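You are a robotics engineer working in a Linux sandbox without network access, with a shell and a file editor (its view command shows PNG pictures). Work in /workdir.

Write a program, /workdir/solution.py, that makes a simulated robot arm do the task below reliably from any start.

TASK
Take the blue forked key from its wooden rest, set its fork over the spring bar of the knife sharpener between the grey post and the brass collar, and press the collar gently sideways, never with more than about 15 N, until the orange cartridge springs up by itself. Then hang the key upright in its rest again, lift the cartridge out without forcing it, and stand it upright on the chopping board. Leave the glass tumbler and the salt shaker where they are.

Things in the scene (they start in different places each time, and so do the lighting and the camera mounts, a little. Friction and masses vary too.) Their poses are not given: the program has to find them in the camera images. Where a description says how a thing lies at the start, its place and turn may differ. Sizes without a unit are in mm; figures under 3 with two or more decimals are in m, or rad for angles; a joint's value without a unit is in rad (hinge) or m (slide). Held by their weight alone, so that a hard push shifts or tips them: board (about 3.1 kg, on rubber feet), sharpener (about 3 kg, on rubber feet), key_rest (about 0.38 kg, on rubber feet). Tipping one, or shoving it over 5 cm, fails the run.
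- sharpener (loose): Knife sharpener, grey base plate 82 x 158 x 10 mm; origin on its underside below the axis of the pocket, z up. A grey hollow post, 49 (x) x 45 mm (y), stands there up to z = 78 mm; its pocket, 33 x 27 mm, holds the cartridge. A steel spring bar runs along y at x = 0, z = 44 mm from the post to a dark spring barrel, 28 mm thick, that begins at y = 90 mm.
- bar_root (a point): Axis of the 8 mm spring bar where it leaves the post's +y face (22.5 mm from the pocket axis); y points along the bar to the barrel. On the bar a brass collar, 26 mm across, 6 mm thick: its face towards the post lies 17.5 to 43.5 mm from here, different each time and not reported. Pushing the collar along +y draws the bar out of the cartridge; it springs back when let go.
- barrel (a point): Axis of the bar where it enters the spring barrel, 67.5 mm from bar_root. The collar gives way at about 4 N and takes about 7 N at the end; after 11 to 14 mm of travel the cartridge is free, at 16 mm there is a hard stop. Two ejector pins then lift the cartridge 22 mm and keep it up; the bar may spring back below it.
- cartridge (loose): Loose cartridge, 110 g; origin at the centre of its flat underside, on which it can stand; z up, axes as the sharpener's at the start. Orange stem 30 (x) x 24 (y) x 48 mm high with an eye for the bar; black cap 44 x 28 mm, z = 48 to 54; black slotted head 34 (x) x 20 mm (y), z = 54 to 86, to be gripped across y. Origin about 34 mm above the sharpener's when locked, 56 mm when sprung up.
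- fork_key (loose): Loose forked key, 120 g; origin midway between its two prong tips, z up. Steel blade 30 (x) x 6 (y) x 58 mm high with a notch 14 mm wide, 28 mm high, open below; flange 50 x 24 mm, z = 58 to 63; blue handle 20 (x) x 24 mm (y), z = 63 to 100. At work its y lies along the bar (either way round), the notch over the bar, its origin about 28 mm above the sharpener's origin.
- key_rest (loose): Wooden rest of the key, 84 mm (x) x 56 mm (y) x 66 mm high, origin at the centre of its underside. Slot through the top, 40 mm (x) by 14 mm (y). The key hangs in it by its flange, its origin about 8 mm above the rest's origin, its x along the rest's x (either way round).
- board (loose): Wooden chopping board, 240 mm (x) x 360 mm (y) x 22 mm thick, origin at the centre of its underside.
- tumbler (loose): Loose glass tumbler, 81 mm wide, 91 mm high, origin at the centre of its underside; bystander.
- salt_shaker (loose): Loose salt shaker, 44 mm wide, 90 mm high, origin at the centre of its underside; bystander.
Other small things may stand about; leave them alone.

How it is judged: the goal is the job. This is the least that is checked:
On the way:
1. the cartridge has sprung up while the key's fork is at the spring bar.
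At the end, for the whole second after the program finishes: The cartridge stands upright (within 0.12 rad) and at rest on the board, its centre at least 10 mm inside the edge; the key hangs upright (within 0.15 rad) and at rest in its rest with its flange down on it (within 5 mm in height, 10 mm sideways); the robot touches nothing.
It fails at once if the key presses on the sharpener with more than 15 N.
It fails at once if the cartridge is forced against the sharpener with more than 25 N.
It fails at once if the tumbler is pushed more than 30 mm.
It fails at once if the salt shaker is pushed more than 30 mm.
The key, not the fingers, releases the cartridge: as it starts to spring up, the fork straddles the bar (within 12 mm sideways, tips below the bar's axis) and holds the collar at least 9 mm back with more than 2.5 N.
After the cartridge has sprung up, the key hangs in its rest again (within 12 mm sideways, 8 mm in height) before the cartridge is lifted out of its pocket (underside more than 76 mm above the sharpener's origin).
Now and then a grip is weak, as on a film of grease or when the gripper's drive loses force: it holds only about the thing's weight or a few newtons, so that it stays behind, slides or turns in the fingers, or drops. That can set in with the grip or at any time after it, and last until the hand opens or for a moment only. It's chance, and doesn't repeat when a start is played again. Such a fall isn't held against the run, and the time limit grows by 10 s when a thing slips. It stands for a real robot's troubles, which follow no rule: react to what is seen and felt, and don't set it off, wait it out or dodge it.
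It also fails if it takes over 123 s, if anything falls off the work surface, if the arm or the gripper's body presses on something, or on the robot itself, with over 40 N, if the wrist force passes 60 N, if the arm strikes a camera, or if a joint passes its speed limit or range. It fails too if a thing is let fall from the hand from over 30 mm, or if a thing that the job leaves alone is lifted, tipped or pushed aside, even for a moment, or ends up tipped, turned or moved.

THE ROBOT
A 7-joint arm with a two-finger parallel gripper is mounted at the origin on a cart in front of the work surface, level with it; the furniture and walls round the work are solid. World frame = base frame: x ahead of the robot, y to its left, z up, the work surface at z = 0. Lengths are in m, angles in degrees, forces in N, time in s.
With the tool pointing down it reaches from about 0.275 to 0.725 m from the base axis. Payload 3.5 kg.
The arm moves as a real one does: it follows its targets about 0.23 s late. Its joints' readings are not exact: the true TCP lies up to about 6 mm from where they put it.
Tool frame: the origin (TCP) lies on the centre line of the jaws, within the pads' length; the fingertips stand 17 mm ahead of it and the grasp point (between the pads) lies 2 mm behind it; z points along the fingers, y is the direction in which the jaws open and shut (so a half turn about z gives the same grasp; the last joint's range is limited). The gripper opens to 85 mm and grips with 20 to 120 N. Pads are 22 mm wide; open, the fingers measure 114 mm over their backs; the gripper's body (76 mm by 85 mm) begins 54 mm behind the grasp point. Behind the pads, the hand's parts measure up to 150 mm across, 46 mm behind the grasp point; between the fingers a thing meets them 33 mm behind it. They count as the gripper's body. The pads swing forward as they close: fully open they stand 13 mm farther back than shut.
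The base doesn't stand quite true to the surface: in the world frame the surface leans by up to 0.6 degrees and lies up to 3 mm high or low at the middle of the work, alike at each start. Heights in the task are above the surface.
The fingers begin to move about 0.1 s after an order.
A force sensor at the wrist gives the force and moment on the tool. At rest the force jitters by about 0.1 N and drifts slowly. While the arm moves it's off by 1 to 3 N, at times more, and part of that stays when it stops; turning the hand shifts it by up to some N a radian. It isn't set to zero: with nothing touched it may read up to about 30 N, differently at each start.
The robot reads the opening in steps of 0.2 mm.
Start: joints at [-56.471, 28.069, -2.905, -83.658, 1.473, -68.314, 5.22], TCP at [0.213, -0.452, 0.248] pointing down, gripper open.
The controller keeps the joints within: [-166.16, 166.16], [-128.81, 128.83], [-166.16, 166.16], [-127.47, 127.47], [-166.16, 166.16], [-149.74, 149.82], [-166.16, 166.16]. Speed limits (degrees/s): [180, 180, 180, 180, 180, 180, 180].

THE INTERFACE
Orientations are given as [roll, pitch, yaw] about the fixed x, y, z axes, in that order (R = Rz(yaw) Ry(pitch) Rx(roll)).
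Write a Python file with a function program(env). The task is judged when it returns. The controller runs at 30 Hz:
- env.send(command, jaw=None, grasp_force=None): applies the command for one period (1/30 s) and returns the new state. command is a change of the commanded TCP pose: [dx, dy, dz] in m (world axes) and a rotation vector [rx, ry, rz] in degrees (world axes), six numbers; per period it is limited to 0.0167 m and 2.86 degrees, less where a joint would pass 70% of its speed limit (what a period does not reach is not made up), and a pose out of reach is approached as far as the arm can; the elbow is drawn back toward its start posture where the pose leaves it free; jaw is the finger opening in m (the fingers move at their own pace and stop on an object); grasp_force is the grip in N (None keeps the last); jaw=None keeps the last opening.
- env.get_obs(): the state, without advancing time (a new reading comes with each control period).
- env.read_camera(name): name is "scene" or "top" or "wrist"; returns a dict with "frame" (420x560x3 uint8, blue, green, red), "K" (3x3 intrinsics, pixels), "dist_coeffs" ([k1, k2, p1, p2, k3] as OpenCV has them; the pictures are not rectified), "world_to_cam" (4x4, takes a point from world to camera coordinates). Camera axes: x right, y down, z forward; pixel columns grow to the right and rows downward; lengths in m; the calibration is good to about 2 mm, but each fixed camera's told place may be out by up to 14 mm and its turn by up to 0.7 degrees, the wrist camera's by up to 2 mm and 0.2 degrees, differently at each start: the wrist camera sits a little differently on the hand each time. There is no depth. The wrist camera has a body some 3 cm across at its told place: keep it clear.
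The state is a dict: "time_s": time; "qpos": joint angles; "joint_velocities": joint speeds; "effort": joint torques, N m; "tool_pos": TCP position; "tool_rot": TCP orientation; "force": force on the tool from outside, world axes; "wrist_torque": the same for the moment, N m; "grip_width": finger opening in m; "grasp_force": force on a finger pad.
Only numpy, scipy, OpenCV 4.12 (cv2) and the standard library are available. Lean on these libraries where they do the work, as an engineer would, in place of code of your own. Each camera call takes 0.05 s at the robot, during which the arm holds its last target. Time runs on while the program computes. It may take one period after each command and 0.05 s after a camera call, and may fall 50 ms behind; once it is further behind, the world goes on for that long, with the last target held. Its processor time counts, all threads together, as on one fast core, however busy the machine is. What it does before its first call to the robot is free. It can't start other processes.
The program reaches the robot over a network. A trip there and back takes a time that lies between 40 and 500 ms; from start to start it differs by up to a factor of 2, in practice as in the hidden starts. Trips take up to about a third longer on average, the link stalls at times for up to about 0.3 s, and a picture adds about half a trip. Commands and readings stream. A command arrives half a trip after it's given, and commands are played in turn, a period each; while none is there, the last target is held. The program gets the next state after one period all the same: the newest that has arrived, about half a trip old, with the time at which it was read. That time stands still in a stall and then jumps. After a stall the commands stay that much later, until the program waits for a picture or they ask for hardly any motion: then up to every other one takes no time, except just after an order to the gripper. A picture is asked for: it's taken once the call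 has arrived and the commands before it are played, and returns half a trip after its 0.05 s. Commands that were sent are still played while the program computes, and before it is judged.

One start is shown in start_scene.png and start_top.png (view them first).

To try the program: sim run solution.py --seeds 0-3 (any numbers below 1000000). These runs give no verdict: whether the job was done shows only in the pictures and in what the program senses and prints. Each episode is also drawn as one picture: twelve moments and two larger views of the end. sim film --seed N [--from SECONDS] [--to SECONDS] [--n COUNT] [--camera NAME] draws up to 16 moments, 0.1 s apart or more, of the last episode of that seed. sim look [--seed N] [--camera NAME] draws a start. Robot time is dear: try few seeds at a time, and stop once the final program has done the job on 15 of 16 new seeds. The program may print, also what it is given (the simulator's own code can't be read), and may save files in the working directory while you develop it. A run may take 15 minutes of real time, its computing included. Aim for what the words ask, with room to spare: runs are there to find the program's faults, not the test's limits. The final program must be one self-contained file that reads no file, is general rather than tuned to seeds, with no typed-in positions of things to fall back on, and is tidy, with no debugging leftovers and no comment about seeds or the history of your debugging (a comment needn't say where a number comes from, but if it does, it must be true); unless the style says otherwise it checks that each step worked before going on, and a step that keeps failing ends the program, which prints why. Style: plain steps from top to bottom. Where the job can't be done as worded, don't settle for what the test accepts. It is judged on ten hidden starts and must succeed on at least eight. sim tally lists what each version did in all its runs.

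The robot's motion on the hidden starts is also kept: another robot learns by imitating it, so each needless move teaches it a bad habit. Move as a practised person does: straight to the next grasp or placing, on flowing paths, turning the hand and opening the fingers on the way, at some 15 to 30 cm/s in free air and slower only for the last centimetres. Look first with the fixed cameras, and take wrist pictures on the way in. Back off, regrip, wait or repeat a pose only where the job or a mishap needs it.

View /workdir/start_scene.png

View /workdir/start_top.png

```bash
cd /workdir; ls -la; sim --help; sim run --help; sim look --help; sim film --help; nproc; python3 -V
```

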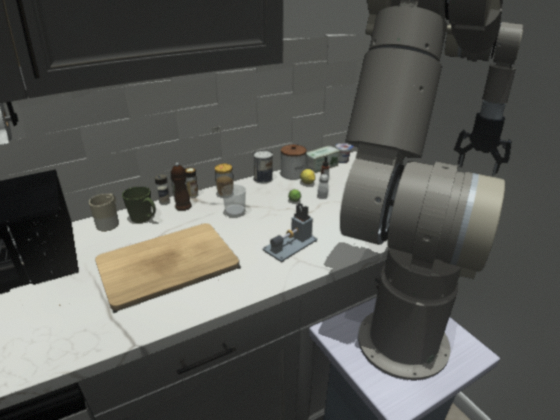

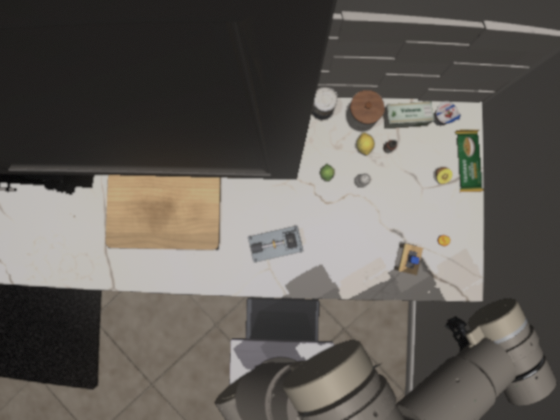

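```text
total 536
drwxr-xr-x  3 agent agent   4096 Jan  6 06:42 .
drwxr-xr-x 23 root  root    4096 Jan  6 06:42 ..
drwxr-xr-x  2 agent agent   4096 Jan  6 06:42 pics
-rw-r--r--  1 agent agent 306879 Jan  1  1970 start_scene.png
-rw-r--r--  1 agent agent 225319 Jan  1  1970 start_top.png
usage: sim [-h] {run,look,film,tally} ...

positional arguments:
  {run,look,film,tally}

options:
  -h, --help            show this help message and exit
usage: sim run [-h] [--seeds SEEDS] [--film] program

positional arguments:
  program

options:
  -h, --help     show this help message and exit
  --seeds SEEDS
  --film
usage: sim look [-h] [--seed SEED] [--camera CAMERA]

options:
  -h, --help       show this help message and exit
  --seed SEED
  --camera CAMERA
usage: sim film [-h] [--seed SEED] [--from START] [--to STOP] [--n N]
                [--camera CAMERA]

options:
  -h, --help       show this help message and exit
  --seed SEED
  --from START
  --to STOP
  --n N
  --camera CAMERA
4
Python 3.13.15
```

```bash
cd /workdir; for s in 0 1 2 3; do sim look --seed $s; done; sim look --seed 0 --camera wrist; ls pics; python3 -c "import cv2,scipy,numpy;print(cv2.__version__,scipy.__version__,numpy.__version__)"; pip list 2>/dev/null
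```

```text
picture: /workdir/pics/look_1.png
picture: /workdir/pics/look_2.png
picture: /workdir/pics/look_3.png
picture: /workdir/pics/look_4.png
picture: /workdir/pics/look_5.png
look_1.png
look_2.png
look_3.png
look_4.png
look_5.png
4.12.0 1.16.1 2.3.5
```

View /workdir/pics/look_1.png

View /workdir/pics/look_2.png

View /workdir/pics/look_5.png

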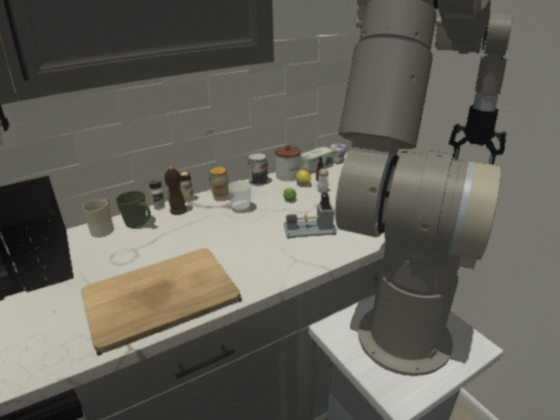

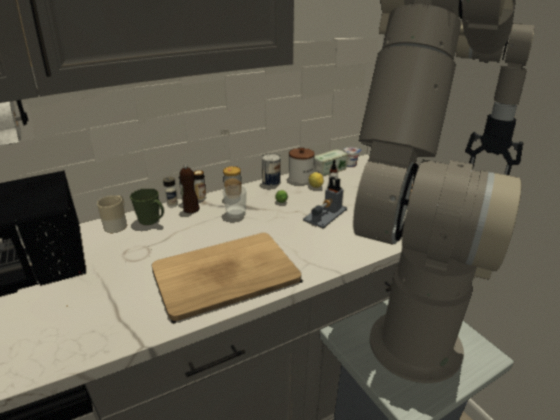

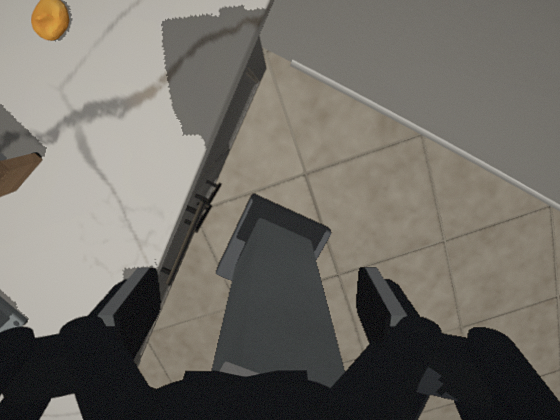

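```bash
cd /workdir; mkdir -p data; cat > probe.py <<'E'
import numpy as np, pickle, time, os, cv2
def program(env):
    o=env.get_obs(); print(o)
    d={'obs':o}
    for n in ('top','scene','wrist'):
        d[n]=env.read_camera(n); print(n,{k:v for k,v in d[n].items() if k!='frame'}, env.get_obs()['time_s'])
    for i in range(5): print(env.send([0]*6)['time_s'])
    k=len(os.listdir('data'))
    pickle.dump(d,open(f'data/start{k}.pkl','wb'))
E
sim run probe.py --seeds 0; ls data; for s in 0 1 2 3 4 5 6 7 8 9 10 11; do sim look --seed $s --camera top; done
```

```text
seed 0: ran (2.71 s, 0.07 s of it while the program computed)
  peaks (forces smoothed over 0.04 s; joint_speed as a share of its limit): {'wrist_N': 0.06, 'joint_speed': 0.0}
  printed:
    {'time_s': 0.0, 'qpos': array([-56.46902752,  28.07183377,  -2.80195983, -84.02844335,
             1.53038717, -68.3113834 ,   5.21980586]), 'joint_velocities': array([-0.06709495, -0.08612108, -0.06570127, -0.01385138,  0.07406403,
            0.24692149,  0.02939208]), 'effort': array([-7.04675207e-02, -7.55031439e+01, -7.60226820e+00,  2.28079979e+01,
           -1.98325268e+00, -1.46959970e-01,  6.24362132e-03]), 'tool_pos': array([ 0.21246127, -0.44940671,  0.24605454]), 'tool_rot': array([-179.93457699,    0.38464454,  -64.7356679 ]), 'force': array([  9.26835058,  18.11113052, -30.35511149]), 'wrist_torque': array([ 0.55294865, -0.03697506,  0.1441121 ]), 'grasp_force': 0.0, 'grip_width': 0.085324}
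    top {'K': array([[445.50183492,   0.        , 275.65527638],
           [  0.        , 445.50183492, 207.22553211],
           [  0.        ,   0.        ,   1.        ]]), 'dist_coeffs': array([-0.13698885,  0.        ,  0.        ,  0.        ,  0.        ]), 'world_to_cam': array([[-0.00302106, -0.99998523,  0.00451761,  0.03520936],
           [-0.99734849,  0.00268455, -0.07272396,  0.58804727],
           [ 0.07271076, -0.00472533, -0.99734188,  1.33475707],
           [ 0.        ,  0.        ,  0.        ,  1.        ]])} 0.325
    scene {'K': array([[406.3971467 ,   0.        , 276.20836524],
           [  0.        , 406.3971467 , 211.84410176],
           [  0.        ,   0.        ,   1.        ]]), 'dist_coeffs': array([-0.09936358,  0.        ,  0.        ,  0.        ,  0.        ]), 'world_to_cam': array([[-0.51477659, -0.85688032, -0.0275894 ,  0.27816643],
           [-0.42402675,  0.28244224, -0.86048109,  0.27727185],
           [ 0.74512172, -0.43125687, -0.50873483,  0.89871798],
           [ 0.        ,  0.        ,  0.        ,  1.        ]])} 0.6667
    wrist {'K': array([[337.31116253,   0.        , 275.82919627],
           [  0.        , 337.31116253, 206.7970862 ],
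           [  0.        ,   0.        ,   1.        ]]), 'dist_coeffs': array([-0.05343256,  0.        ,  0.        ,  0.        ,  0.        ]), 'world_to_cam': array([[-0.90419164, -0.42712537, -0.00118163, -0.00744066],
           [-0.40856001,  0.8640768 ,  0.2940238 ,  0.43749238],
           [-0.12456401,  0.26633663, -0.95579737,  0.52252406],
           [ 0.        ,  0.        ,  0.        ,  1.        ]])} 1.0167
    1.05
    1.0917
    1.125
    1.1417
    1.175
seed 0 drawn, picture: /workdir/pics/film_1_0.png
1 run
start0.pkl
picture: /workdir/pics/look_6.png
picture: /workdir/pics/look_7.png
picture: /workdir/pics/look_8.png
picture: /workdir/pics/look_9.png
picture: /workdir/pics/look_10.png
picture: /workdir/pics/look_11.png
picture: /workdir/pics/look_12.png
picture: /workdir/pics/look_13.png
picture: /workdir/pics/look_14.png
picture: /workdir/pics/look_15.png
picture: /workdir/pics/look_16.png
picture: /workdir/pics/look_17.png
```

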